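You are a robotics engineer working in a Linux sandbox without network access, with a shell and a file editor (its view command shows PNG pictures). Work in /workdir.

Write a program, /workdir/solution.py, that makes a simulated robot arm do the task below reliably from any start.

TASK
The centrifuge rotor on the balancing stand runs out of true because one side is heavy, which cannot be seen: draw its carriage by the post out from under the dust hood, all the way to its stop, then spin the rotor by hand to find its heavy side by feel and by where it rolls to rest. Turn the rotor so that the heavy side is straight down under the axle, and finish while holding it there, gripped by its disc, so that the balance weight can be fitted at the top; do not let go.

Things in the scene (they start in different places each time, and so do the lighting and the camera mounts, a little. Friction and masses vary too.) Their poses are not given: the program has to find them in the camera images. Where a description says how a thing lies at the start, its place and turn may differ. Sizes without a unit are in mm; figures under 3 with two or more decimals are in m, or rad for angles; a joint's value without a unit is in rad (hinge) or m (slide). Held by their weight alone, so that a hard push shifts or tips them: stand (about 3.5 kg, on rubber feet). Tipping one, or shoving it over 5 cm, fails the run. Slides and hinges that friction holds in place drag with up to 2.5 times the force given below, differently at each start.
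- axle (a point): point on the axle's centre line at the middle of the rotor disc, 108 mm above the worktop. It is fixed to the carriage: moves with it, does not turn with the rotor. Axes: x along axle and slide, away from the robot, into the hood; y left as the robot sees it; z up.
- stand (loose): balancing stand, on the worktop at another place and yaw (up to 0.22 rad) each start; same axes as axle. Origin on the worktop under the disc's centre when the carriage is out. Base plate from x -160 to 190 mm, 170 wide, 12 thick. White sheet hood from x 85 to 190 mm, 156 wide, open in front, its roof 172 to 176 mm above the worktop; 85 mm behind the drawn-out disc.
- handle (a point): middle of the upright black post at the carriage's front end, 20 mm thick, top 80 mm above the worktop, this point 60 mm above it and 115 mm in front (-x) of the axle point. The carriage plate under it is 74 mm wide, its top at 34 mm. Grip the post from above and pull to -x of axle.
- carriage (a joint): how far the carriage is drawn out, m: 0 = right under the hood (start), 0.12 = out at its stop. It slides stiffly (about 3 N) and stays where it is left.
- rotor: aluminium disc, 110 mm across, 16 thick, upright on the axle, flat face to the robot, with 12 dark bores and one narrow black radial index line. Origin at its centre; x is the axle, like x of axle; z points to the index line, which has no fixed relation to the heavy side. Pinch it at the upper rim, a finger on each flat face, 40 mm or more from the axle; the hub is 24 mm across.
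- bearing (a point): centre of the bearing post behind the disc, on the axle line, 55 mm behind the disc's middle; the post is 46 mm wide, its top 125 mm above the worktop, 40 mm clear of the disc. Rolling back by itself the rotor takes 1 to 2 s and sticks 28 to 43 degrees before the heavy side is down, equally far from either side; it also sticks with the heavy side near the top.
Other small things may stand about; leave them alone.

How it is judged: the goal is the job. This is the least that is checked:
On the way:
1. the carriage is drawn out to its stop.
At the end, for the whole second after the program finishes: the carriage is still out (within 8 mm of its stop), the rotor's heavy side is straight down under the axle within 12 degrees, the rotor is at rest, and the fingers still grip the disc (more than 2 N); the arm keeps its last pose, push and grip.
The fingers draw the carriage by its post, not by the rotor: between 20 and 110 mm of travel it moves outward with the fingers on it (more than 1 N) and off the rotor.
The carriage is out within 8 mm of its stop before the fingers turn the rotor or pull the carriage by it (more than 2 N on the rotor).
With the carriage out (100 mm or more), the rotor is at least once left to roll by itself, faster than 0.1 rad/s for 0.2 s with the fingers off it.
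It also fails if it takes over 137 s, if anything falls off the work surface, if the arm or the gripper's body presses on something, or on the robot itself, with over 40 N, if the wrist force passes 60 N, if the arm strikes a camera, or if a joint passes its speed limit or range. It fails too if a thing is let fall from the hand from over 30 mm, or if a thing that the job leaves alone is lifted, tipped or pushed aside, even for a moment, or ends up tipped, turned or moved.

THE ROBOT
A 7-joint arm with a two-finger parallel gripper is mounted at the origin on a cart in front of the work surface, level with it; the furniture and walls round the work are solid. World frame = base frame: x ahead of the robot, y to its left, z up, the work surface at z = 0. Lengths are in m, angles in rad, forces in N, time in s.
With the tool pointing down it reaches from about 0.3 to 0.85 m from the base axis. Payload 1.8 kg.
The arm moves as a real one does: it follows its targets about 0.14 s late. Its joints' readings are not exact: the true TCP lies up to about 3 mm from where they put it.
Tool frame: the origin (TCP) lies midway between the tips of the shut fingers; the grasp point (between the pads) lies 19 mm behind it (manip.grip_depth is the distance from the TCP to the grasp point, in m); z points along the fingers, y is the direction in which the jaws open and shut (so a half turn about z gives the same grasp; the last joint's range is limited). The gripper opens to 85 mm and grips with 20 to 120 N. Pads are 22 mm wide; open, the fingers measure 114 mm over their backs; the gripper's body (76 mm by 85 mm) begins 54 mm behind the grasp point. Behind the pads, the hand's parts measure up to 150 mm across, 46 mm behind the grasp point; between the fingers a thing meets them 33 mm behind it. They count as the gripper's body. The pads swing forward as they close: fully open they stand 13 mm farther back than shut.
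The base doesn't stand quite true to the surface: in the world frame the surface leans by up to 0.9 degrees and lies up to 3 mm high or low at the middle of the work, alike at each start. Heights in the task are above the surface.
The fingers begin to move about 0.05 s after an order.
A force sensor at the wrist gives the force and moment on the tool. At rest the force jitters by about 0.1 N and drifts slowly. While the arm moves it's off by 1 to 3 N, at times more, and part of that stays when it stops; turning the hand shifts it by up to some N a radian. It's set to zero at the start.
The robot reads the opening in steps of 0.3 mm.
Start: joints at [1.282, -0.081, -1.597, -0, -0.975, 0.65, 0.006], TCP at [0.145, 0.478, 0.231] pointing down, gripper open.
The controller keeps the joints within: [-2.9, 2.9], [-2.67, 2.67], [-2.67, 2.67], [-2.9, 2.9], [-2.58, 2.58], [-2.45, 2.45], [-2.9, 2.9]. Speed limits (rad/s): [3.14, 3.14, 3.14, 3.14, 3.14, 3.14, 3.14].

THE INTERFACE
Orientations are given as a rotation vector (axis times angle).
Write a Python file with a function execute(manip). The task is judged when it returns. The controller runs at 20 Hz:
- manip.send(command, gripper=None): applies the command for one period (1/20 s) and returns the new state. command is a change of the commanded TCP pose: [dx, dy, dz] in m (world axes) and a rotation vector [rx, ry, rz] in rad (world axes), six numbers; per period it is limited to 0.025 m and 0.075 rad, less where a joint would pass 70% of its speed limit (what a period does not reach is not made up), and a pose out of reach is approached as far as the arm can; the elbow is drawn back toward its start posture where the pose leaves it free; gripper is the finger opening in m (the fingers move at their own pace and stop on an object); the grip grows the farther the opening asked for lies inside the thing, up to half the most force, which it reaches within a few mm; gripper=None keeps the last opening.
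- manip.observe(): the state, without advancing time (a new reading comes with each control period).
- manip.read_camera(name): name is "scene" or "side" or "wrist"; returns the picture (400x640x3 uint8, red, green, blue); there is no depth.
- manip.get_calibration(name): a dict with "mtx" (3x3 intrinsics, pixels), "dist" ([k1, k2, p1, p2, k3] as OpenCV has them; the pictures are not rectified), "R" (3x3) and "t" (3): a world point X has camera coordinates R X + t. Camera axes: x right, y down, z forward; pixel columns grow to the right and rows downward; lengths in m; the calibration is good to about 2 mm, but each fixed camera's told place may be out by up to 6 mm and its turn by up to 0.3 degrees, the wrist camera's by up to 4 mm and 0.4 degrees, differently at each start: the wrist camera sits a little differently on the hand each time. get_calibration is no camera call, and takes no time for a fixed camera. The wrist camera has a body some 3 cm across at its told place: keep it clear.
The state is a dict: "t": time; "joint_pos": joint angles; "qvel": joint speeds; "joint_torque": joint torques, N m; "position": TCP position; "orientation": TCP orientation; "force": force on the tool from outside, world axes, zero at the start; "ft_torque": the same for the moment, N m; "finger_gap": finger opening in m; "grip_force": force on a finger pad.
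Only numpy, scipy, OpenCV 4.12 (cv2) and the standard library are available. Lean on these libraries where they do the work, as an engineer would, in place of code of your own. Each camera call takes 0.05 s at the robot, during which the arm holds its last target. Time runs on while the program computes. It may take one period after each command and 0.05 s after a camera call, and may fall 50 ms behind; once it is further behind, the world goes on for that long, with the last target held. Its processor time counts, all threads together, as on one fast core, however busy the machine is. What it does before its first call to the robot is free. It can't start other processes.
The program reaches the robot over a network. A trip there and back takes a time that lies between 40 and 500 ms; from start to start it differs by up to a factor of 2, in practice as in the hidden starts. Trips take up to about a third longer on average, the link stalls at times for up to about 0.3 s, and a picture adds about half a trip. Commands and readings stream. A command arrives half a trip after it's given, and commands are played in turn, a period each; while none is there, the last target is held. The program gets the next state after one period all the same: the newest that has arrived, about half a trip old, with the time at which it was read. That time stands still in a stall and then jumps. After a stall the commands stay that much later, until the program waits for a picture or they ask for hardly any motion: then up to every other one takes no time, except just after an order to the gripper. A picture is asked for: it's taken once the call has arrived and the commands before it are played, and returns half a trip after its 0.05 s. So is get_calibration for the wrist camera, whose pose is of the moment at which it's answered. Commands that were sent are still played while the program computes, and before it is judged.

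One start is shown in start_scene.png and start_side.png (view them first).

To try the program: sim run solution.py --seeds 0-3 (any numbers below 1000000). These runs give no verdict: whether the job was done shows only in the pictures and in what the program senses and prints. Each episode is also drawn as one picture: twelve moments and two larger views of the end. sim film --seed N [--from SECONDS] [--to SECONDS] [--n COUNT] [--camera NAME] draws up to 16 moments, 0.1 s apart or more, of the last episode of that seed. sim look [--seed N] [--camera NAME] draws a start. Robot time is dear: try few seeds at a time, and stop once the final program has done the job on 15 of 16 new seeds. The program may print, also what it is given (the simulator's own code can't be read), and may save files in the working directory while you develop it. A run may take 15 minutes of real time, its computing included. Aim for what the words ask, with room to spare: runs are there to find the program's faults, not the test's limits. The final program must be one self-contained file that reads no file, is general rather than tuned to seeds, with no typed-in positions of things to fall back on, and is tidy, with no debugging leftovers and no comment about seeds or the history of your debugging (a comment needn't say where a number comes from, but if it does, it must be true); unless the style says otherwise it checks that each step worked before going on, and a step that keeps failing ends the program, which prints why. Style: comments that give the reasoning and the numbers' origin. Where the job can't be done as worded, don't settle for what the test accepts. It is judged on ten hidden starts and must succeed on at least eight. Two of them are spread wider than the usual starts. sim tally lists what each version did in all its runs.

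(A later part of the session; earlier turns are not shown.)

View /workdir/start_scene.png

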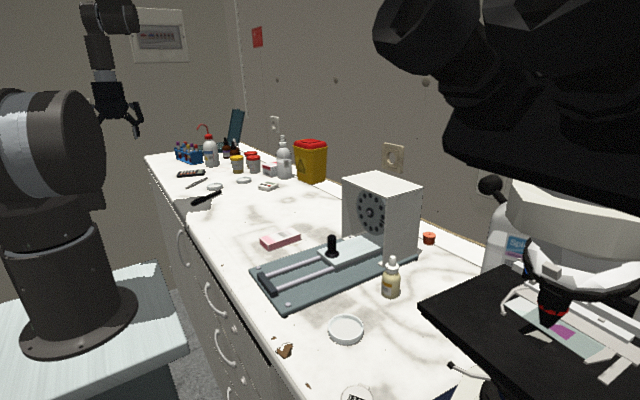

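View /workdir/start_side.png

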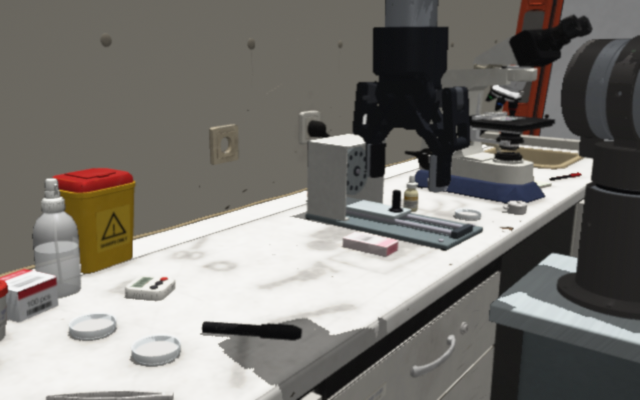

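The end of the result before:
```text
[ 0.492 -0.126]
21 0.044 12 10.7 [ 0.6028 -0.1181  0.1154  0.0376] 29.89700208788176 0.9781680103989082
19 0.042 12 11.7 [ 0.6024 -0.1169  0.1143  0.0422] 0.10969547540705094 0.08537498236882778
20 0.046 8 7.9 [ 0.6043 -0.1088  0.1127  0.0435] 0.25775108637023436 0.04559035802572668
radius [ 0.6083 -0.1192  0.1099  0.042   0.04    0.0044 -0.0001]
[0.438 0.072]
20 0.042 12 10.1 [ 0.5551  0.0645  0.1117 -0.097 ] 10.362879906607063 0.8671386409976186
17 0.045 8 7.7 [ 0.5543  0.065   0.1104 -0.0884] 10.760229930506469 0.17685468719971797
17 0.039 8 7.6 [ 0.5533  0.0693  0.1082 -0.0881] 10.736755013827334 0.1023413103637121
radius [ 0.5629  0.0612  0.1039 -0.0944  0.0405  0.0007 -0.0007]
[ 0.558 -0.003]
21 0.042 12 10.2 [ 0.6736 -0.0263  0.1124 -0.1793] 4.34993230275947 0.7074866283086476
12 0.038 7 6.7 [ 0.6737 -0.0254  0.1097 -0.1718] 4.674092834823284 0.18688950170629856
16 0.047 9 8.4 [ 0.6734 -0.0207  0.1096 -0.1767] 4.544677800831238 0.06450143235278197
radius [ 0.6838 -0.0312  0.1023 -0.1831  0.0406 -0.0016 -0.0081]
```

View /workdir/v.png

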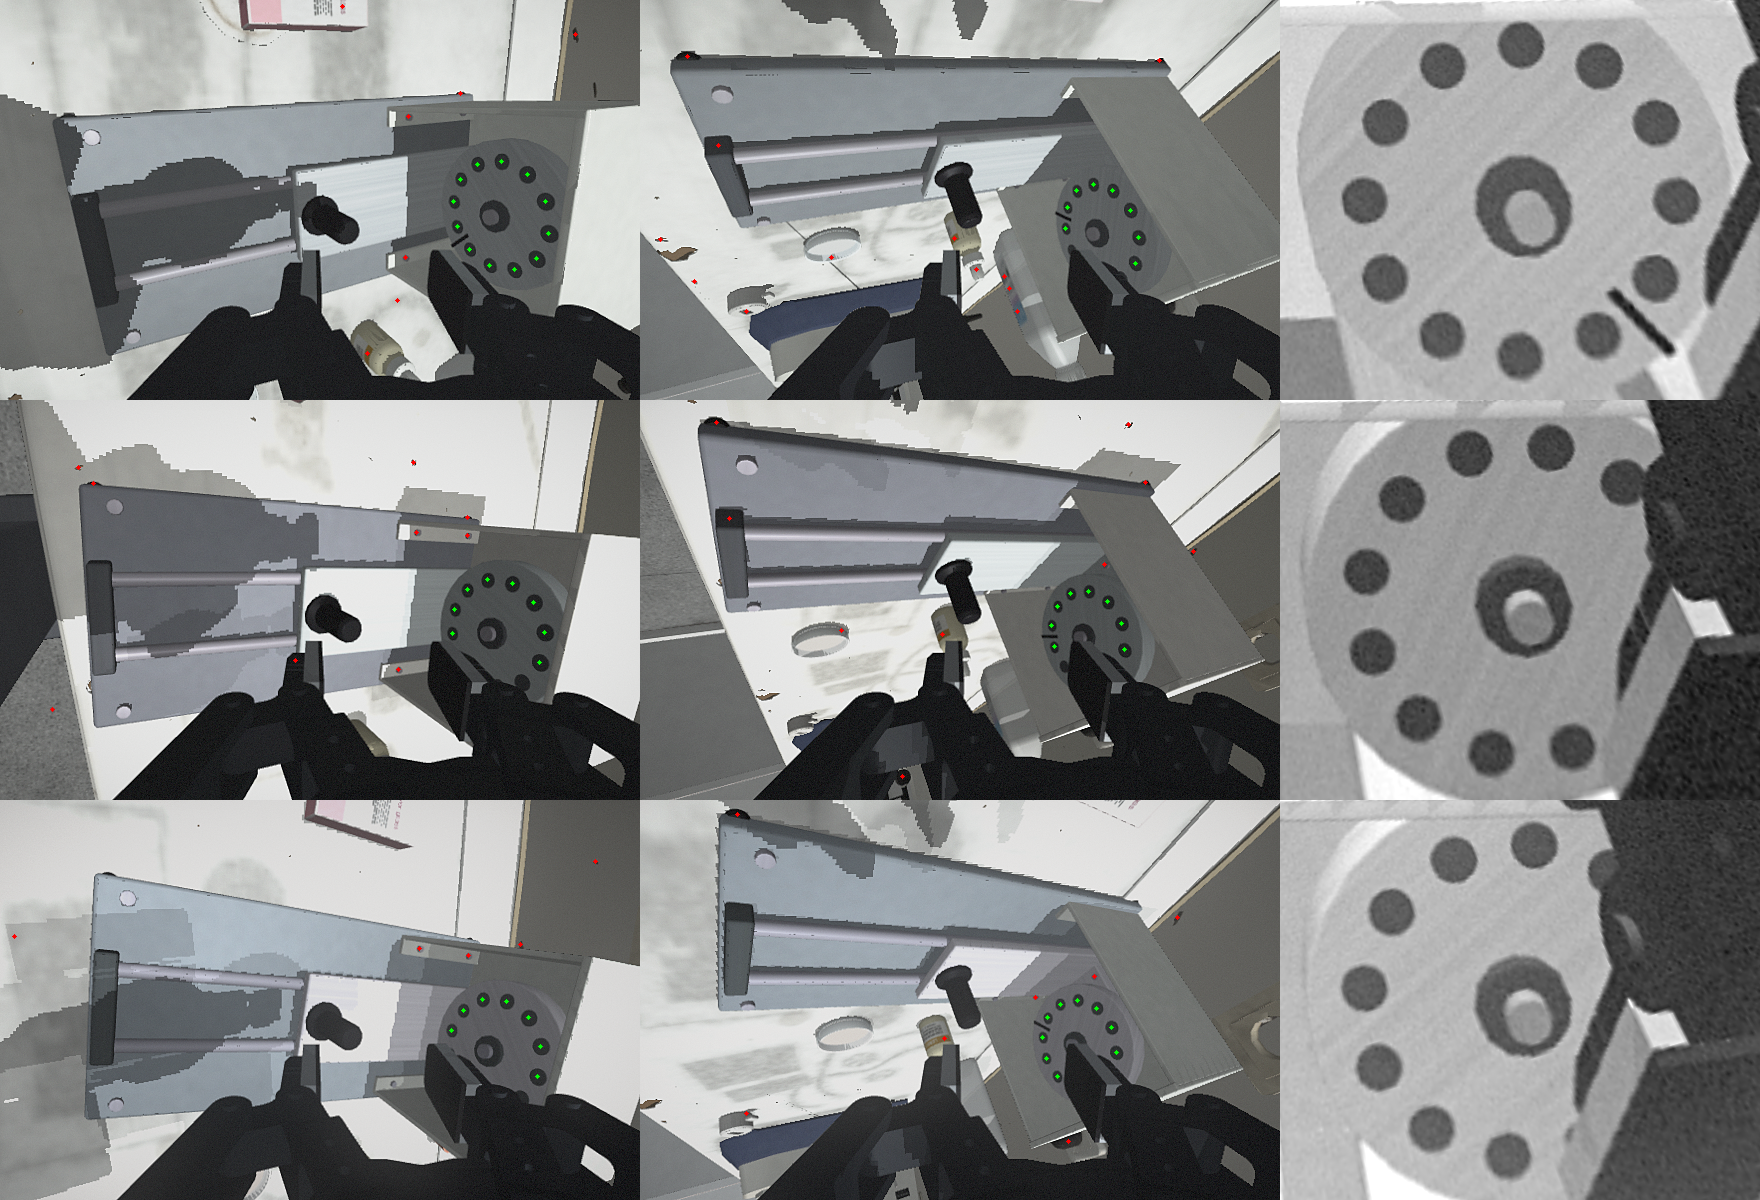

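```bash
cd /workdir; cat > solution.py <<'E'
"""Draw out the balancing stand's carriage and hold the rotor with its heavy side down.

1. The fixed cameras find the black post; a wrist picture of the rotor's ring of bores
   then gives the stand's place and yaw.
2. The carriage is pulled out by the post until the wrist feels the stop.
3. The rotor is turned by hand and let go, so that it rolls to rest once from each side.
   It sticks equally far short of the bottom both times, so the heavy side is down when
   the index line stands midway between the two rests.
4. The rotor is turned to that angle and held.

Units are m, rad, N and s. Angles about the axle (the index line's, and the hand's tilt)
count from straight up, right-handed about the stand's x: positive is the robot's right.
"""
from collections import namedtuple

import cv2
import numpy as np
from scipy import ndimage
from scipy.optimize import least_squares
from scipy.spatial.transform import Rotation

# Figures from the task description.
PERIOD = 0.05
TIME_LIMIT = 137.0
AXLE_HEIGHT = 0.108
POST_AHEAD = 0.115                  # from the axle point to the post
POST_THICKNESS = 0.020
DISC_THICKNESS = 0.016
TRAVEL = 0.120
PINCH_RADIUS = 0.040                # the fingertips reach no nearer to the axle
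BORES = 12
BORE_PITCH = 2 * np.pi / BORES
STICK_RANGE = np.radians([28, 43])

# Measured in wrist pictures, against the disc's given 55 mm radius. The index line lies
# midway between two bores and runs from a radius of 33 mm to the rim.
BORE_RADIUS = 0.040
INDEX_RADII = np.linspace(0.036, 0.051, 6)

# 12 mm of room on each side of the post, yet the hand stays well clear of the hood.
OPENING = 0.045
# Fingers down and jaws along the stand's x, which puts the wrist camera on the left.
HAND_DOWN = Rotation.from_matrix([[0, 1, 0], [1, 0, 0], [0, 0, -1]])
# One turn of the rotor by hand. Friction holds the rotor over two arcs of at most 86
# degrees, with at least 94 between them: two strokes always leave such an arc, and none
# can jump from one arc into the other.
STROKE = np.radians(70)


class Failure(Exception):
    """A step did not work and cannot be put right."""


def wrap(angle):
    return (angle + np.pi) % (2 * np.pi) - np.pi


def about(axis, angle):
    return Rotation.from_euler(axis, angle)


# ---------------------------------------------------------------------------- vision

class View:
    """A picture and the pose (rotation to the world, place) of the camera that took it."""

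    def __init__(self, picture, lens, rotation, origin):
        self.grey = cv2.cvtColor(picture, cv2.COLOR_RGB2GRAY)
        # Differences of log brightness are the same in light and in shadow.
        self.shade = np.log(self.grey.astype(np.float32) + 8)
        self.mtx, self.dist = lens["mtx"], lens["dist"]
        self.rotation, self.origin = rotation, origin

    def project(self, points):
        """Pixels of world points. cv2.projectPoints is too slow for the search grids."""
        local = (points - self.origin) @ self.rotation
        xy = local[..., :2] / np.maximum(local[..., 2:], 1e-3)
        x, y = xy[..., :1], xy[..., 1:]
        r2 = np.minimum(x * x + y * y, 2.0)  # keeps far-off points from folding back in
        k1, k2, p1, p2, k3 = self.dist
        bent = xy * (1 + r2 * (k1 + r2 * (k2 + r2 * k3)) + 2 * (p2 * x + p1 * y))
        return (bent + r2 * [p2, p1]) * np.diag(self.mtx)[:2] + self.mtx[:2, 2]

    def shade_at(self, points):
        px = self.project(points)
        return ndimage.map_coordinates(self.shade, [px[..., 1], px[..., 0]],
                                       order=1, mode="nearest")

    def rays(self, pixels):
        xy = cv2.undistortPoints(pixels[:, None], self.mtx, self.dist)[:, 0]
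        return np.c_[xy, np.ones(len(xy))] @ self.rotation.T


def find_posts(views):
    """The likeliest places of the post, best first: upright, dark, lighter on both sides."""
    # The grid covers the worktop within the arm's reach; the heights are on the bare post.
    x, y = np.mgrid[0.3:0.75:0.003, -0.45:0.45:0.003]
    inside = np.stack([np.stack([x, y, np.full_like(x, z)], -1) for z in (0.048, 0.059, 0.070)])
    score = 1.0
    for view in views:
        across = np.cross(inside[0] - view.origin, [0, 0, 1])
        across *= POST_THICKNESS / np.linalg.norm(across, axis=-1, keepdims=True)
        beside = np.minimum(view.shade_at(inside + across), view.shade_at(inside - across))
        contrast = np.maximum((beside - view.shade_at(inside)).min(0), 0)
        # Spread by about 1 cm, which is how far a fixed camera's line of sight may be out.
        score = score * ndimage.gaussian_filter(ndimage.maximum_filter(contrast, 5), 2)
    peaks = (score == ndimage.maximum_filter(score, 15)) & (score > 0.01)
    return np.c_[x[peaks], y[peaks]][np.argsort(-score[peaks])[:3]]


Disc = namedtuple("Disc", "centre yaw phase")  # phase: the angle of one of the bores


def face_points(centre, yaw, angles, radii):
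    """World points on the face of the disc that is turned to the robot."""
    local = np.broadcast_arrays(-DISC_THICKNESS / 2, -radii * np.sin(angles), radii * np.cos(angles))
    return centre + np.stack(local, -1) @ about("z", yaw).as_matrix().T


def dark_spots(view):
    """Centres of dark oval blobs of about a bore's size (8 to 20 pixels across)."""
    params = cv2.SimpleBlobDetector_Params()
    params.minThreshold, params.maxThreshold, params.thresholdStep = 15, 200, 5
    params.minArea, params.maxArea = 25, 600
    params.minConvexity, params.minInertiaRatio, params.minDistBetweenBlobs = 0.85, 0.12, 5
    smooth = cv2.GaussianBlur(view.grey, (0, 0), 0.8)
    found = cv2.SimpleBlobDetector_create(params).detect(smooth)
    return np.array([spot.pt for spot in found])


def fit_disc(view, guesses):
    """Fit the ring of bores near one of the (centre, yaw) guesses; None if it is not there."""
    spots = dark_spots(view)
    if len(spots) < 8:
        return None
    rays = view.rays(spots)
    turns = np.exp(1j * BORE_PITCH * np.arange(BORES))
    chord = BORE_RADIUS * abs(turns[1] - 1)

    # Lay the spots on the guessed face, as complex numbers whose argument is the angle
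    # about the axle. Any two that could be neighbours define a ring; keep the fullest.
    best_score, best = 0, None
    for centre, yaw in guesses:
        frame = about("z", yaw).as_matrix()
        eye, aims = (view.origin - centre) @ frame, rays @ frame
        hits = eye + aims * (-DISC_THICKNESS / 2 - eye[0]) / aims[:, :1]
        flat = hits[:, 2] - 1j * hits[:, 1]
        pairs = (abs(abs(flat[:, None] - flat) - chord) < 0.004) & (abs(flat) < 0.075)
        for i, j in np.argwhere(pairs):
            spoke = (flat[j] - flat[i]) / (turns[1] - 1)
            hub = flat[i] - spoke
            misses = abs((hub + spoke * turns)[:, None] - flat).min(1)
            score = np.maximum(1 - misses / 0.006, 0).sum()
            if score > best_score:
                best_score = score
                best = np.r_[centre + frame @ [0, -hub.imag, hub.real], yaw, np.angle(spoke)]
    if best is None:
        return None

    def bore_pixels(pose):
        angles = pose[4] + BORE_PITCH * np.arange(BORES)
        return view.project(face_points(pose[:3], pose[3], angles, BORE_RADIUS))

    # A tightening gate (pixels) sheds bores that are partly hidden and so seen off centre.
    for gate in (6, 2, 0.8):
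        misses = np.linalg.norm(bore_pixels(best)[:, None] - spots, axis=-1)
        seen = misses.min(1) < gate
        if seen.sum() < 7:
            return None
        matched = spots[misses.argmin(1)[seen]]
        best = least_squares(lambda pose: (bore_pixels(pose)[seen] - matched).ravel(), best,
                             x_scale=[1, 1, 1, 10, 10], loss="soft_l1", f_scale=0.3).x
    return Disc(best[:3], best[3], best[4])


def index_angle(view, disc):
    """The index line's angle; None if no gap between two bores is clearly the darkest."""
    gaps = disc.phase + BORE_PITCH * (np.arange(BORES) + 0.5)

    def shade(offset):
        return view.shade_at(face_points(disc.centre, disc.yaw, gaps[:, None] + offset, INDEX_RADII))

    # 0.09 rad to the side is off the line, but not yet on a bore. Taking the darker side
    # keeps the edge of a shadow from passing for the line.
    contrast = np.median(np.minimum(shade(-0.09), shade(0.09)) - shade(0), axis=1)
    second, first = np.sort(contrast)[-2:]
    if first < 0.15 or first < 2 * second:
        return None
    return wrap(gaps[contrast.argmax()])


# ---------------------------------------------------------------------------- the arm

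class Arm:
    """Streams smooth moves and keeps track of the pose that has been commanded."""

    # Mean speeds; the peaks, 1.5 times these, are far inside the limits per period.
    SPEED, TURN_RATE = 0.18, 0.65
    # Well above the few N that the job takes, and short of shoving the 35 N stand.
    FORCE_LIMIT = 25.0

    def __init__(self, manip):
        self.manip = manip
        self.state = manip.observe()
        self.anchor()
        # The wrist camera's mount is read once, at rest; that saves a trip per picture.
        self.lens = manip.get_calibration("wrist")
        self.state = manip.observe()
        position, rotation = self.pose()
        to_world = self.lens["R"].T
        self.camera_turn = rotation.as_matrix().T @ to_world
        self.camera_place = rotation.inv().apply(-to_world @ self.lens["t"] - position)

    def pose(self):
        return np.array(self.state["position"]), Rotation.from_rotvec(self.state["orientation"])

    def anchor(self):
        """Commands are increments: with the arm free and at rest, count from where it is."""
        self.position, self.rotation = self.pose()

    def step(self, position, rotation, opening=None):
        change = np.r_[position - self.position, (rotation * self.rotation.inv()).as_rotvec()]
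        self.state = self.manip.send(change, gripper=opening)
        self.position, self.rotation = position, rotation
        force = np.linalg.norm(self.state["force"])
        if force > self.FORCE_LIMIT:
            raise Failure(f"the hand ran into something ({force:.0f} N)")
        if self.state["t"] > TIME_LIMIT - 2:
            raise Failure("out of time")

    def hold(self, duration, opening=None):
        """Keep the target; returns the readings taken meanwhile."""
        readings = []
        for _ in range(round(duration / PERIOD)):
            self.step(self.position, self.rotation, opening)
            readings.append(self.state)
        return readings

    def settle(self):
        """Wait until the readings show the end of the last move, however slow the link."""
        self.hold(0.35)  # the arm's 0.14 s of lag dies away
        self.manip.get_calibration("wrist")  # answered only once all commands are played
        self.hold(PERIOD)

    def follow(self, path, duration, opening=None):
        """Run along path(u), 0 <= u <= 1, starting and ending at zero speed."""
        for u in np.linspace(0, 1, int(np.ceil(duration / PERIOD)) + 1)[1:]:
            self.step(*path(u * u * (3 - 2 * u)), opening)

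    def duration(self, position, rotation, speed=SPEED):
        return max(0.5, np.linalg.norm(position - self.position) / speed,
                   (rotation * self.rotation.inv()).magnitude() / self.TURN_RATE)

    def move(self, position, rotation, speed=SPEED, opening=None):
        start, first = self.position, self.rotation
        turn = (rotation * first.inv()).as_rotvec()
        self.follow(lambda u: (start + u * (position - start), Rotation.from_rotvec(u * turn) * first),
                    self.duration(position, rotation, speed), opening)

    def arrive(self):
        """Check that the arm is at its target in free air, and make up what is missing."""
        position, rotation = self.position, self.rotation
        for _ in range(3):
            self.settle()
            reached, turned = self.pose()
            if (np.linalg.norm(position - reached) < 0.0015
                    and (rotation * turned.inv()).magnitude() < 0.01):
                return
            self.anchor()
            self.move(position, rotation)
        raise Failure("the arm cannot reach the pose it needs")

    def view(self, name):
        """A picture; the arm must have been given time to come to rest."""
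        picture = self.manip.read_camera(name)
        self.state = self.manip.observe()
        if name != "wrist":
            lens = self.manip.get_calibration(name)
            return View(picture, lens, lens["R"].T, -lens["R"].T @ lens["t"])
        position, rotation = self.pose()
        return View(picture, self.lens, rotation.as_matrix() @ self.camera_turn,
                    position + rotation.apply(self.camera_place))

    def grip(self, thickness):
        """Close lightly on a thing of known thickness; says whether it is between the pads."""
        self.hold(0.3, thickness + 0.008)
        for opening in np.linspace(thickness + 0.008, thickness - 0.001, 8):
            self.hold(PERIOD, opening)
        self.settle()
        return self.holds(thickness)

    def holds(self, thickness):
        return self.state["grip_force"] > 3 and abs(self.state["finger_gap"] - thickness) < 0.003

    def release(self):
        self.hold(0.4, OPENING)


# ---------------------------------------------------------------------------- the stand

def find_stand(arm):
    """The disc under the hood, seen from close by."""
    # Over the bench, 14 cm above the hood, the hand blocks neither fixed camera's view.
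    arm.move(np.array([0.38, 0.2, 0.32]), about("y", -0.3) * HAND_DOWN)
    arm.hold(0.2)
    for post in find_posts([arm.view("scene"), arm.view("side")]):
        guesses = [(np.r_[post, AXLE_HEIGHT] + about("z", yaw).apply([POST_AHEAD, 0, 0]), yaw)
                   for yaw in np.arange(-0.4, 0.41, 0.04)]
        # Come in from above, then look in under the hood's roof, past the open fingers.
        lean = about("y", -0.45) * HAND_DOWN
        arm.move(np.r_[post + [-0.04, 0.03], 0.25], lean)
        arm.move(np.r_[post + [-0.04, 0.03], 0.17], lean)
        arm.hold(0.5)
        for _ in range(2):
            disc = fit_disc(arm.view("wrist"), guesses)
            if disc is not None and abs(disc.centre[2] - AXLE_HEIGHT) < 0.015:
                arm.anchor()
                return disc
        arm.move(arm.position + [0, 0, 0.12], lean)
    raise Failure("the stand was not found")


def draw_carriage(arm, disc):
    """Pull the carriage to its stop by the post; returns where the axle point then is."""
    frame = about("z", disc.yaw)
    inward, up, hand = frame.apply([1, 0, 0]), np.array([0, 0, 1]), frame * HAND_DOWN
    post = disc.centre - POST_AHEAD * inward
    # The fingertips go to 52 mm above the worktop, over the flange at the post's foot.
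    # They aim 4 mm short, so that closing draws the carriage rather than ramming it home.
    grasp = post - 0.004 * inward + (0.052 - AXLE_HEIGHT) * up
    arm.move(grasp + 0.05 * up, hand, opening=OPENING)
    arm.arrive()
    arm.move(grasp, hand, speed=0.06)
    if not arm.grip(POST_THICKNESS):
        raise Failure("the fingers missed the post")

    def resistance():
        return arm.state["force"] @ inward

    # The camera's error leaves the stop uncertain by some 6 mm. Creep over that stretch:
    # the force is reported about half a second after the command that caused it.
    arm.move(post - (TRAVEL - 0.008) * inward + (grasp - post)[2] * up, hand, speed=0.05)
    drag = resistance()
    while resistance() < drag + 6:
        if (post - arm.position) @ inward > TRAVEL + 0.018:
            raise Failure("the carriage's stop was not felt")
        arm.step(arm.position - 0.005 * PERIOD * inward, hand)
    if not arm.holds(POST_THICKNESS):
        raise Failure("the post slipped from the fingers")
    stop = arm.pose()[0]
    drawn = (post - stop) @ inward
    if abs(drawn - TRAVEL) > 0.010:
        raise Failure(f"the carriage stopped after {1000 * drawn:.0f} mm")
    print(f"carriage at its stop after {1000 * drawn:.1f} mm, drag {drag:.1f} N")
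    arm.move(arm.position + ((stop - arm.position) @ inward) * inward, hand)
    arm.release()
    arm.move(arm.position + 0.12 * up, hand)
    # The jaws were centred on the post, which places the disc better than the camera does.
    return disc.centre - drawn * inward


class Rotor:
    """The drawn-out rotor, and the hand's moves round its axle."""

    # A station is (along the axle, to the left, out from the axle, pitch) before tilting.
    PINCH = np.array([0, 0, PINCH_RADIUS, 0])
    HOVER = np.array([0, 0, 0.072, 0])            # the tips 17 mm outside the rim
    LOOK = np.array([-0.08, 0.035, 0.078, 0.4])   # the whole face shows above the fingers

    def __init__(self, arm, axle, yaw):
        self.arm, self.axle, self.yaw = arm, axle, yaw
        self.frame = about("z", yaw)
        self.sightings = []
        # The wrist is 0.37 m from the axle. Tilting keeps it within 0.35 m to the right
        # of the base, since the bench beyond that holds tall equipment.
        right = min(STROKE / 2, np.arcsin(np.clip((0.35 + axle[1]) / 0.37, 0.2, 1)))
        self.tilts = (right - STROKE, right)
        self.station, self.tilt = self.LOOK, right
        arm.move(*self.pose(self.station, self.tilt))

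    def pose(self, station, tilt):
        tilted = self.frame * about("x", tilt)
        return self.axle + tilted.apply(station[:3]), tilted * about("y", -station[3]) * HAND_DOWN

    def go(self, station, tilt, slowness=1.0):
        """Move on an arc round the axle, so that no chord cuts through the disc."""
        start, first = self.station, self.tilt
        offset = self.arm.position - self.pose(start, first)[0]

        def path(u):
            position, rotation = self.pose(start + u * (station - start), first + u * (tilt - first))
            return position + (1 - u) * offset, rotation

        self.arm.follow(path, slowness * self.arm.duration(*self.pose(station, tilt), speed=0.09))
        self.station, self.tilt = station, tilt

    def sight(self):
        """The index line's angle in one picture, or None."""
        view = self.arm.view("wrist")
        disc = fit_disc(view, [(self.axle, self.yaw)])
        if disc is None:
            return None
        self.sightings.append((self.tilt, self.frame.inv().apply(disc.centre - self.axle), disc))
        print(f"  t {self.arm.state['t']:.1f} tilt {np.degrees(self.tilt):.0f}", np.round(1000 * self.sightings[-1][1], 1), round(disc.yaw - self.yaw, 4), np.degrees(index_angle(view, disc) or 0))
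        return index_angle(view, disc)

    def rest_angle(self, tilt):
        """The index line's angle once two pictures, over 0.5 s apart, agree."""
        self.go(self.LOOK, tilt)
        self.arm.hold(0.2)
        last = None
        for _ in range(8):
            self.arm.hold(0.3)
            angle = self.sight()
            if angle is not None and last is not None and abs(wrap(angle - last)) < np.radians(0.5):
                return angle
            last = angle
        raise Failure("the index line was not seen at rest")

    def find_axle(self):
        """Place the axle from two sides; returns the index line's angle.

        The error in the camera's mount turns with the hand and the axle does not, so two
        tilts tell them apart. Strokes round a wrong centre would drag at the stand.
        """
        self.rest_angle(self.tilts[1])
        angle = self.rest_angle(self.tilts[0])
        tilts = np.array([s[0] for s in self.sightings])
        seen = np.array([s[1][1] + 1j * s[1][2] for s in self.sightings])
        shift, _ = np.linalg.lstsq(np.c_[np.ones(len(tilts)), np.exp(1j * tilts)], seen, rcond=None)[0]
        if abs(shift) > 0.015:
            raise Failure("the axle is not where the carriage should have brought it")
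        self.axle = self.axle + self.frame.apply([0, shift.real, shift.imag])
        print("axle", self.axle, self.yaw, shift, _)
        return angle

    def turn(self, angle, start=None):
        """Pinch the rim and carry it round by angle, at most STROKE; keeps hold of it."""
        start = np.mean(self.tilts) - angle / 2 if start is None else start
        self.go(self.HOVER, start)
        self.arm.arrive()
        self.go(self.PINCH, start, slowness=1.4)
        if not self.arm.grip(DISC_THICKNESS):
            raise Failure("the fingers missed the disc")
        self.go(self.PINCH, start + angle, slowness=1.3)
        self.arm.settle()
        if not self.arm.holds(DISC_THICKNESS):
            raise Failure("the disc slipped from the fingers")

    def let_go(self):
        self.arm.release()
        self.go(self.HOVER, self.tilt)


def balance(manip):
    arm = Arm(manip)
    disc = find_stand(arm)
    print(disc)
    rotor = Rotor(arm, draw_carriage(arm, disc), disc.yaw)
    angle = rotor.find_axle()
    for d in [70, 70, 25, -62, -62, -25, 35]:
        rotor.turn(np.radians(d))
        rotor.let_go()
        new = rotor.rest_angle(rotor.tilt)
        print("turned", d, "rolled", np.degrees(wrap(new - angle)) - d, "now", np.degrees(new))
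        angle = new


def execute(manip):
    try:
        balance(manip)
    except Failure as reason:
        print(f"stopped: {reason}")
E
cat > wrap.py <<'E'

import pickle as _pk, time as _tm
class _Rec:
    def __init__(s,m): s.m=m; s.log=[]; s.pics=[]; s.grip_depth=m.grip_depth; s.cal=None; s.marks=[]
    def observe(s): return s.m.observe()
    def send(s,c,gripper=None):
        st=s.m.send(c,gripper=gripper); s.log.append(dict(st,cmd=np.array(c),g=gripper)); return st
    def get_calibration(s,n): return s.m.get_calibration(n)
    def read_camera(s,n): return s.m.read_camera(n)
_ex=execute; _vi=View.__init__
def execute(manip):
    r=_Rec(manip)
    def vi(self,picture,lens,rotation,origin):
        _vi(self,picture,lens,rotation,origin); r.pics.append((len(r.log),picture,(lens,rotation,origin),manip.observe()))
    View.__init__=vi
    name=f'data/r{int(_tm.time()*1000)%10**8}.pkl'
    try: _ex(r)
    finally:
        _pk.dump((r.log,r.pics),open(name,'wb')); print(name)
E
cat solution.py wrap.py > dev.py; sim run dev.py --seeds 3
```

```text
seed 3: ran (23.02 s, 0.11 s of it while the program computed)
  peaks (forces smoothed over 0.04 s; joint_speed as a share of its limit): {'wrist_N': 14.28, 'joint_speed': 0.45}
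  printed:
    Disc(centre=array([ 0.60858177, -0.11932447,  0.1098914 ]), yaw=np.float64(0.040104476424916956), phase=np.float64(2.619159371885037))
    stopped: the carriage's stop was not felt
    data/r14805759.pkl
seed 3 drawn, picture: /workdir/pics/film_7_3.png
1 run
```

```bash
cd /workdir; python3 -c "import matplotlib; print(matplotlib.__version__)"; cat > dump.py <<'E'
import pickle,sys,numpy as np
np.set_printoptions(precision=1, suppress=True, linewidth=160)
log,pics=pickle.load(open(sys.argv[1],'rb'))
P=np.cumsum([s['cmd'][:3] for s in log],0)
for s,p in list(zip(log,P))[::int(sys.argv[4])]:
    if float(sys.argv[2])<s['t']<float(sys.argv[3]): print(f"{s['t']:.2f}",p*1000,s['position']*1000,s['force'],s['g'] and round(s['g']*1000,1),round(s['finger_gap']*1000,1),round(s['grip_force'],1))
E
python3 dump.py data/r14805759.pkl 12.5 24 2
```

View /workdir/pics/film_7_3.png

```text
12.51 [ 343.8 -602.3 -177.5] [ 488.6 -123.9   62.8] [-0.4  0.2 -0.1] 28.0 45.0 0.0
12.56 [ 343.8 -602.3 -177.5] [ 488.4 -123.8   59.5] [ 0.4  0.1 -0.2] 25.4 45.0 0.0
12.77 [ 343.8 -602.3 -177.5] [ 488.8 -123.9   53.9] [-0.4 -0.1 -0.4] 22.9 30.4 0.0
12.83 [ 343.8 -602.3 -177.5] [ 489.9 -124.    54.4] [-0.4  0.4  0.1] 20.3 28.0 0.1
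12.93 [ 343.8 -602.3 -177.5] [ 489.9 -124.1   54. ] [ 0.4 -0.  -0.1] None 28.0 0.4
12.97 [ 343.8 -602.3 -177.5] [ 489.9 -124.1   54.2] [ 0.2  0.2 -0.4] None 28.0 0.2
13.11 [ 343.8 -602.3 -177.5] [ 491.1 -124.1   54.3] [ 2.4  0.6 -1.7] None 25.6 1.2
13.21 [ 343.8 -602.3 -177.5] [ 492.3 -124.1   54.5] [ 4.6  1.4 -2.8] None 22.8 2.4
13.80 [ 343.7 -602.4 -177.5] [ 492.8 -124.1   54.6] [ 5.2  1.6 -1.8] None 19.4 14.5
13.90 [ 342.4 -602.4 -177.5] [ 492.8 -124.1   54.6] [ 5.2  1.7 -1.8] None 19.4 14.5
13.95 [ 340.  -602.5 -177.5] [ 492.8 -124.1   54.6] [ 5.3  1.8 -1.7] None 19.4 14.5
14.05 [ 336.5 -602.6 -177.5] [ 492.8 -124.1   54.6] [ 5.4  1.7 -1.7] None 19.4 14.5
14.18 [ 332.1 -602.8 -177.5] [ 492.8 -124.1   54.6] [ 5.1  1.7 -1.7] None 19.4 14.5
14.29 [ 327.  -603.  -177.5] [ 492.8 -124.1   54.6] [5.6 1.8 0.5] None 19.4 14.7
14.40 [ 321.1 -603.3 -177.5] [ 492.8 -124.1   54.5] [5.7 2.9 8.8] None 19.4 15.3
14.48 [ 314.8 -603.5 -177.5] [ 492.1 -124.1   54.5] [6.2 3.4 7.8] None 19.4 15.3
14.58 [ 308.  -603.8 -177.5] [ 490.5 -124.2   54.4] [5.9 3.7 8.3] None 19.4 15.3
14.65 [ 300.8 -604.1 -177.5] [ 489.4 -124.2   54.4] [6.7 3.7 7.5] None 19.4 15.4
14.75 [ 293.6 -604.4 -177.5] [ 485.1 -124.4   54.4] [6.1 4.6 7.6] None 19.4 15.3
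14.88 [ 286.2 -604.7 -177.5] [ 478.  -124.6   54.4] [5.8 3.7 7.1] None 19.4 15.3
14.93 [ 278.9 -605.  -177.5] [ 475.  -124.8   54.3] [5.8 3.6 6.7] None 19.4 15.2
14.93 [ 271.8 -605.2 -177.5] [ 475.  -124.8   54.3] [5.8 3.6 6.7] None 19.4 15.2
15.18 [ 265.  -605.5 -177.5] [ 458.8 -125.4   54.2] [6.9 4.3 6.1] None 19.4 15.1
15.28 [ 258.6 -605.8 -177.5] [ 451.5 -125.6   54.2] [5.5 3.7 4.2] None 19.4 15.0
15.35 [ 252.8 -606.  -177.5] [ 446.7 -125.8   54.1] [4.7 3.3 4.3] None 19.4 15.0
15.45 [ 247.6 -606.2 -177.5] [ 445.  -125.9   54.1] [7.1 4.8 3.8] None 19.4 15.1
15.58 [ 243.2 -606.4 -177.5] [ 436.6 -126.2   54.1] [6.  4.4 3.2] None 19.4 15.0
15.68 [ 239.8 -606.5 -177.5] [ 429.3 -126.4   54. ] [7.  4.  2.5] None 19.4 14.9
15.78 [ 237.4 -606.6 -177.5] [ 422.7 -126.7   54. ] [6.7 3.8 1.7] None 19.4 14.9
15.88 [ 236.1 -606.7 -177.5] [ 415.8 -126.9   53.9] [6.4 3.6 1.3] None 19.4 14.8
15.95 [ 235.7 -606.7 -177.5] [ 410.9 -127.1   53.9] [6.5 3.8 1.2] None 19.4 14.8
16.05 [ 235.2 -606.7 -177.5] [ 404.9 -127.3   53.8] [5.6 3.6 0.1] None 19.4 14.7
16.15 [ 234.7 -606.7 -177.5] [ 399.5 -127.5   53.8] [5.9 3.8 0.4] None 19.4 14.7
16.27 [ 234.2 -606.7 -177.5] [ 394.  -127.7   53.8] [6.2 3.6 0.4] None 19.4 14.7
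16.39 [ 233.7 -606.8 -177.5] [ 390.1 -127.9   53.7] [5.4 3.3 0.4] None 19.4 14.7
16.48 [ 233.2 -606.8 -177.5] [ 388.2 -127.9   53.7] [5.6 3.5 0.1] None 19.4 14.7
16.57 [ 232.7 -606.8 -177.5] [ 387.1 -128.    53.7] [5.7 3.6 0.1] None 19.4 14.7
16.68 [ 232.2 -606.8 -177.5] [ 386.5 -128.    53.7] [5.8 3.7 0.1] None 19.4 14.7
16.73 [ 231.7 -606.8 -177.5] [ 386.2 -128.    53.7] [ 5.8  3.7 -0. ] None 19.4 14.7
16.83 [ 231.2 -606.9 -177.5] [ 385.7 -128.    53.7] [ 5.9  4.  -0. ] None 19.4 14.7
16.89 [ 230.7 -606.9 -177.5] [ 385.4 -128.    53.7] [ 5.5  4.  -0.1] None 19.4 14.7
16.99 [ 230.2 -606.9 -177.5] [ 384.9 -128.    53.7] [5.8 3.8 0.2] None 19.4 14.7
17.20 [ 229.7 -606.9 -177.5] [ 383.9 -128.1   53.7] [6.1 4.1 0.2] None 19.4 14.7
17.28 [ 229.2 -606.9 -177.5] [ 383.4 -128.1   53.7] [ 6.   3.7 -0.3] None 19.4 14.7
17.38 [ 228.7 -607.  -177.5] [ 382.9 -128.1   53.7] [5.8 3.7 0.1] None 19.4 14.7
17.50 [ 228.2 -607.  -177.5] [ 382.3 -128.1   53.7] [ 5.8  3.9 -0.1] None 19.4 14.7
17.60 [ 227.7 -607.  -177.5] [ 381.8 -128.2   53.7] [5.9 4.1 0. ] None 19.4 14.7
17.70 [ 227.2 -607.  -177.5] [ 381.3 -128.2   53.7] [6.3 4.  0. ] None 19.4 14.6
17.79 [ 226.7 -607.  -177.5] [ 380.9 -128.2   53.7] [ 6.   4.2 -0. ] None 19.4 14.6
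17.90 [ 226.2 -607.1 -177.5] [ 380.3 -128.2   53.7] [ 5.7  3.8 -0.2] None 19.4 14.6
18.00 [ 225.7 -607.1 -177.5] [ 379.8 -128.2   53.7] [ 6.1  3.9 -0.1] None 19.4 14.6
18.10 [ 225.2 -607.1 -177.5] [ 379.3 -128.3   53.7] [ 5.6  3.8 -0.2] None 19.4 14.6
18.14 [ 224.7 -607.1 -177.5] [ 379.1 -128.3   53.7] [ 6.1  3.4 -0.3] None 19.4 14.6
18.24 [ 224.2 -607.1 -177.5] [ 378.6 -128.3   53.6] [ 6.3  3.8 -0.2] None 19.4 14.6
18.37 [ 223.7 -607.2 -177.5] [ 377.9 -128.3   53.6] [ 6.   3.8 -0.1] None 19.4 14.6
18.46 [ 223.2 -607.2 -177.5] [ 377.5 -128.3   53.6] [ 6.1  3.9 -0.4] None 19.4 14.6
18.56 [ 222.7 -607.2 -177.5] [ 376.9 -128.3   53.6] [ 6.2  3.8 -0.5] None 19.4 14.6
18.66 [ 222.2 -607.2 -177.5] [ 376.4 -128.4   53.6] [ 6.   4.  -0.5] None 19.4 14.6
18.75 [ 221.7 -607.2 -177.5] [ 376.  -128.4   53.6] [ 5.9  3.9 -0.6] None 19.4 14.6
18.85 [ 221.2 -607.3 -177.5] [ 375.5 -128.4   53.6] [ 5.9  3.8 -0.6] None 19.4 14.6
18.95 [ 220.7 -607.3 -177.5] [ 375.  -128.4   53.6] [ 6.   4.  -0.5] None 19.4 14.6
19.05 [ 220.2 -607.3 -177.5] [ 374.4 -128.4   53.6] [ 5.9  3.9 -0.6] None 19.4 14.6
19.18 [ 219.7 -607.3 -177.5] [ 373.8 -128.5   53.6] [ 5.7  3.5 -0.6] None 19.4 14.6
19.30 [ 219.2 -607.3 -177.5] [ 373.7 -128.5   53.6] [ 7.   4.5 -1.4] None 19.4 14.6
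19.39 [ 218.7 -607.4 -177.5] [ 373.7 -128.5   53.6] [ 7.8  4.8 -2.1] None 19.4 14.6
19.45 [ 218.2 -607.4 -177.5] [ 373.7 -128.5   53.6] [ 8.   4.6 -2.5] None 19.4 14.6
19.53 [ 217.7 -607.4 -177.5] [ 373.7 -128.5   53.6] [ 8.7  4.7 -3. ] None 19.4 14.7
19.63 [ 217.2 -607.4 -177.5] [ 373.7 -128.5   53.6] [ 9.5  5.  -3.7] None 19.4 14.7
19.74 [ 216.7 -607.4 -177.5] [ 373.7 -128.5   53.7] [10.3  5.3 -4.3] None 19.4 14.8
19.89 [ 216.2 -607.5 -177.5] [ 373.7 -128.5   53.7] [11.4  5.5 -5.5] None 19.4 14.9
19.98 [ 215.7 -607.5 -177.5] [ 373.5 -128.7   53.7] [10.9  4.9 -5.4] None 19.4 14.9
20.07 [ 215.2 -607.5 -177.5] [ 372.9 -129.    53.7] [10.9  4.  -6.1] None 19.4 14.9
20.17 [ 214.7 -607.5 -177.5] [ 372.9 -129.    53.7] [11.7  4.4 -6.6] None 19.4 15.0
20.30 [ 214.2 -607.6 -177.5] [ 372.1 -129.4   53.7] [10.6  3.  -6.6] None 19.4 14.9
20.38 [ 213.7 -607.6 -177.5] [ 371.9 -129.4   53.7] [11.1  2.9 -7. ] None 19.4 14.9
20.44 [ 213.2 -607.6 -177.5] [ 371.7 -129.5   53.7] [11.3  2.8 -7.2] None 19.4 14.9
20.55 [ 212.7 -607.6 -177.5] [ 371.1 -129.6   53.7] [11.4  2.1 -7.1] None 19.4 14.9
20.65 [ 212.2 -607.6 -177.5] [ 370.8 -129.7   53.7] [11.5  2.  -7.5] None 19.4 14.9
20.76 [ 211.7 -607.7 -177.5] [ 370.2 -129.8   53.7] [11.2  1.5 -7.6] None 19.4 14.9
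20.87 [ 211.2 -607.7 -177.5] [ 369.7 -129.9   53.7] [11.6  1.6 -7.6] None 19.4 14.9
20.98 [ 210.7 -607.7 -177.5] [ 369.1 -130.    53.7] [11.5  1.4 -7.8] None 19.4 14.9
21.09 [ 210.2 -607.7 -177.5] [ 368.6 -130.1   53.7] [11.3  0.9 -8. ] None 19.4 14.9
21.19 [ 209.7 -607.7 -177.5] [ 368.1 -130.1   53.7] [11.6  1.3 -7.9] None 19.4 14.9
Traceback (most recent call last):
  File "<string>", line 1, in <module>
    import matplotlib; print(matplotlib.__version__)
    ^^^^^^^^^^^^^^^^^
ModuleNotFoundError: No module named 'matplotlib'
```

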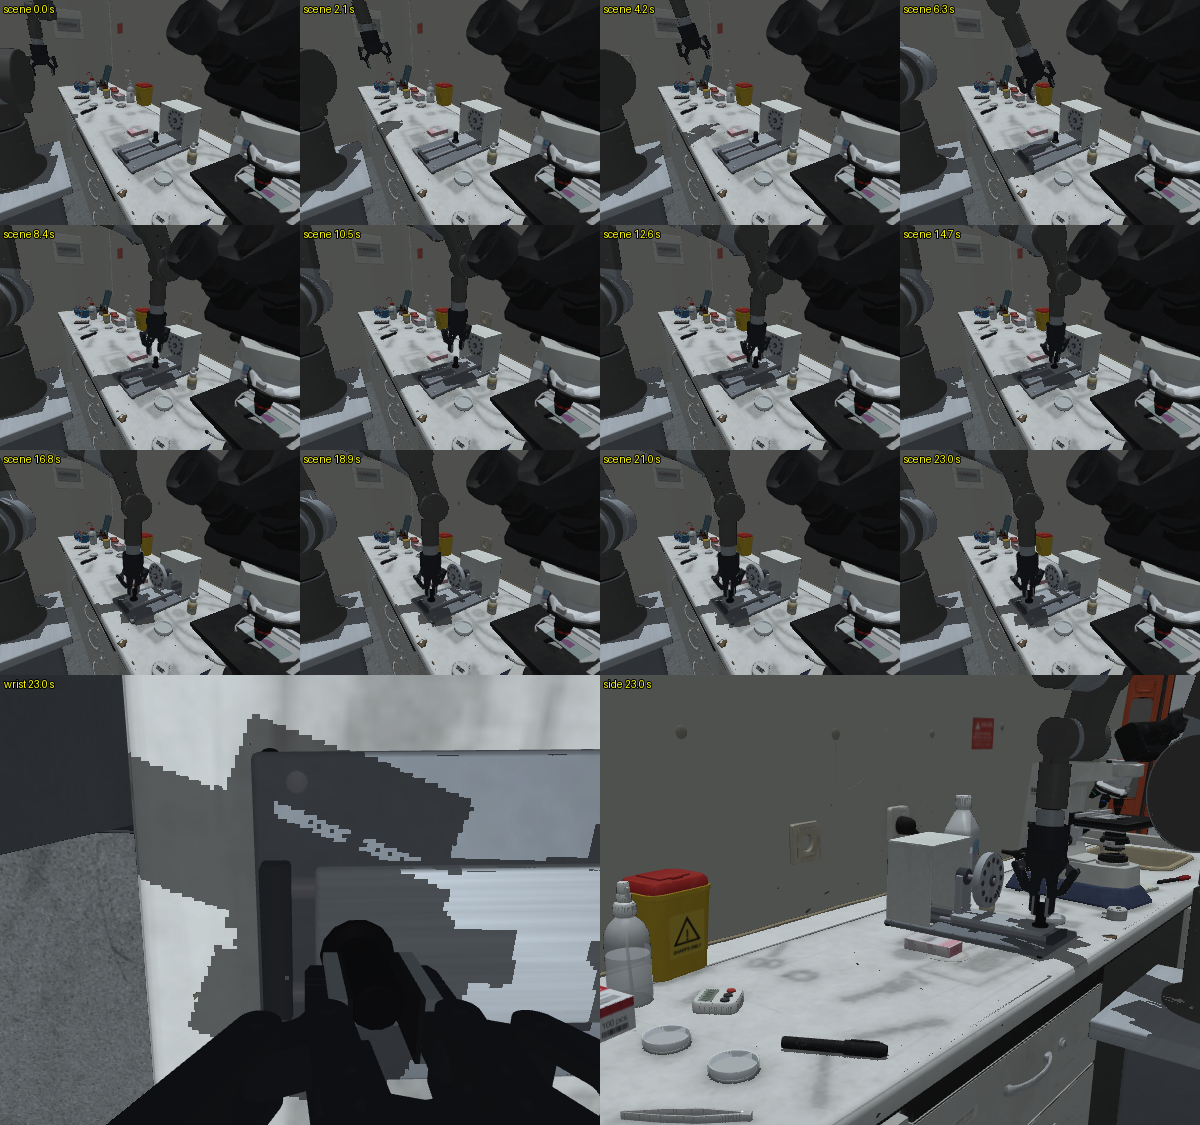

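```bash
cd /workdir; sim film --seed 3 --from 18.5 --to 22.5 --n 2 --camera wrist
```

```text
picture: /workdir/pics/part_0_3.png
```

View /workdir/pics/part_0_3.png

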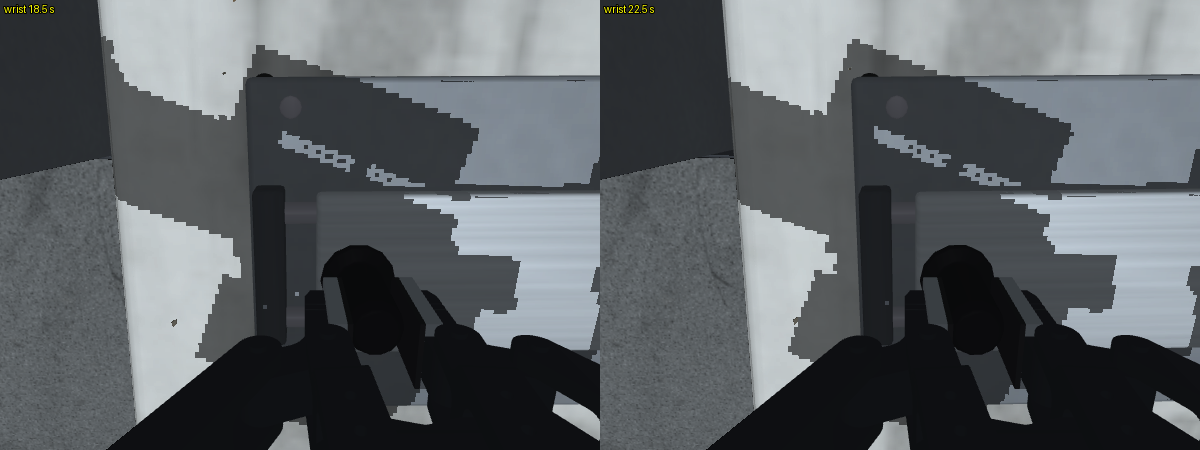

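```bash
cd /workdir; python3 - <<'E'
s=open('solution.py').read()
a=s.index('def draw_carriage'); b=s.index('class Rotor')
s=s[:a]+'''def draw_carriage(arm, disc):
    """Pull the carriage to its stop by the post; returns where the axle point then is."""
    frame = about("z", disc.yaw)
    inward, up, hand = frame.apply([1, 0, 0]), np.array([0, 0, 1]), frame * HAND_DOWN
    post = disc.centre - POST_AHEAD * inward
    # The fingertips go to 52 mm above the worktop, over the flange at the post's foot.
    # They aim 2 mm short, so that closing draws the carriage rather than ramming it home.
    grasp = post - 0.002 * inward + (0.052 - AXLE_HEIGHT) * up
    arm.move(grasp + 0.05 * up, hand, opening=OPENING)
    arm.arrive()
    arm.move(grasp, hand, speed=0.06)
    if not arm.grip(POST_THICKNESS):
        raise Failure("the fingers missed the post")
    start = arm.pose()[0]

    # The stand was measured to slide at 11 N when the hand lifts at it, and the carriage
    # may drag with 7.5 N. So the hand leans on the post with 4 N, and creeps over the
    # last 8 mm: at the arm's 1.7 N/mm, the half second that a reading takes costs 2.5 N.
    speed, drags = 0.0, []
    while True:
        to_creep = TRAVEL - 0.008 - (start - arm.position) @ inward
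        speed = min(speed + 0.005, 0.06, max(0.003, 2.5 * to_creep))
        # The arm's 10 N/mm in height makes this a time constant of over 1 s, twice the delay.
        rise = 4e-6 * (arm.state["force"][2] - 4)
        arm.step(arm.position - speed * PERIOD * inward + rise * up, hand)
        drawn, pull = (start - arm.pose()[0]) @ inward, arm.state["force"] @ inward
        if drawn > TRAVEL - 0.010 and drags and pull > np.median(drags[-30:]) + 2.5:
            break
        drags.append(pull)
        if drawn > TRAVEL + 0.005:
            raise Failure("the carriage's stop was not felt")
        if pull > 15 or not arm.holds(POST_THICKNESS):
            raise Failure(f"the carriage jammed or slipped after {1000 * drawn:.0f} mm")
    print(f"carriage at its stop after {1000 * drawn:.1f} mm, drag {np.median(drags[-30:]):.1f} N")

    # Slacken the pull, or the hand would spring against the post as it opens.
    arm.step(arm.position + ((arm.pose()[0] - arm.position) @ inward) * inward, hand)
    arm.settle()
    # The jaws are centred on the post, which places the disc better than the camera does.
    axle = disc.centre + ((arm.pose()[0] - post) @ inward) * inward
    arm.release()
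    arm.move(arm.position + 0.12 * up, hand)
    return axle


'''+s[b:]
open('solution.py','w').write(s)
E
cat solution.py wrap.py > dev.py; sim run dev.py --seeds 3
```

```text
seed 3: ran (38.96 s, 0.11 s of it while the program computed)
  peaks (forces smoothed over 0.04 s; joint_speed as a share of its limit): {'wrist_N': 33.57, 'joint_speed': 0.61}
  printed:
    Disc(centre=array([ 0.60858177, -0.11932447,  0.1098914 ]), yaw=np.float64(0.040104476424916956), phase=np.float64(2.619159371885037))
    carriage at its stop after 120.3 mm, drag 6.0 N
      t 26.1 tilt 35 [-1.1 -1.4 -2.3] 0.0048 135.02732112197958
      t 27.0 tilt 35 [-1.2 -1.3 -2.1] 0.0047 135.0341102679479
      t 30.0 tilt -35 [ 1.7  3.7 -0.3] 0.0025 135.19539433784823
      t 30.9 tilt -35 [ 1.6  4.  -0.1] 0.0032 135.3567390446002
    axle [ 0.48845316 -0.12148275  0.10501192] 0.040104476424916956 (0.0026598549168421076-0.0048794863640789915j) (-0.0017214409257167917+0.004477891762658135j)
    stopped: the hand ran into something (32 N)
    data/r14888889.pkl
seed 3 drawn, picture: /workdir/pics/film_8_3.png
1 run
```

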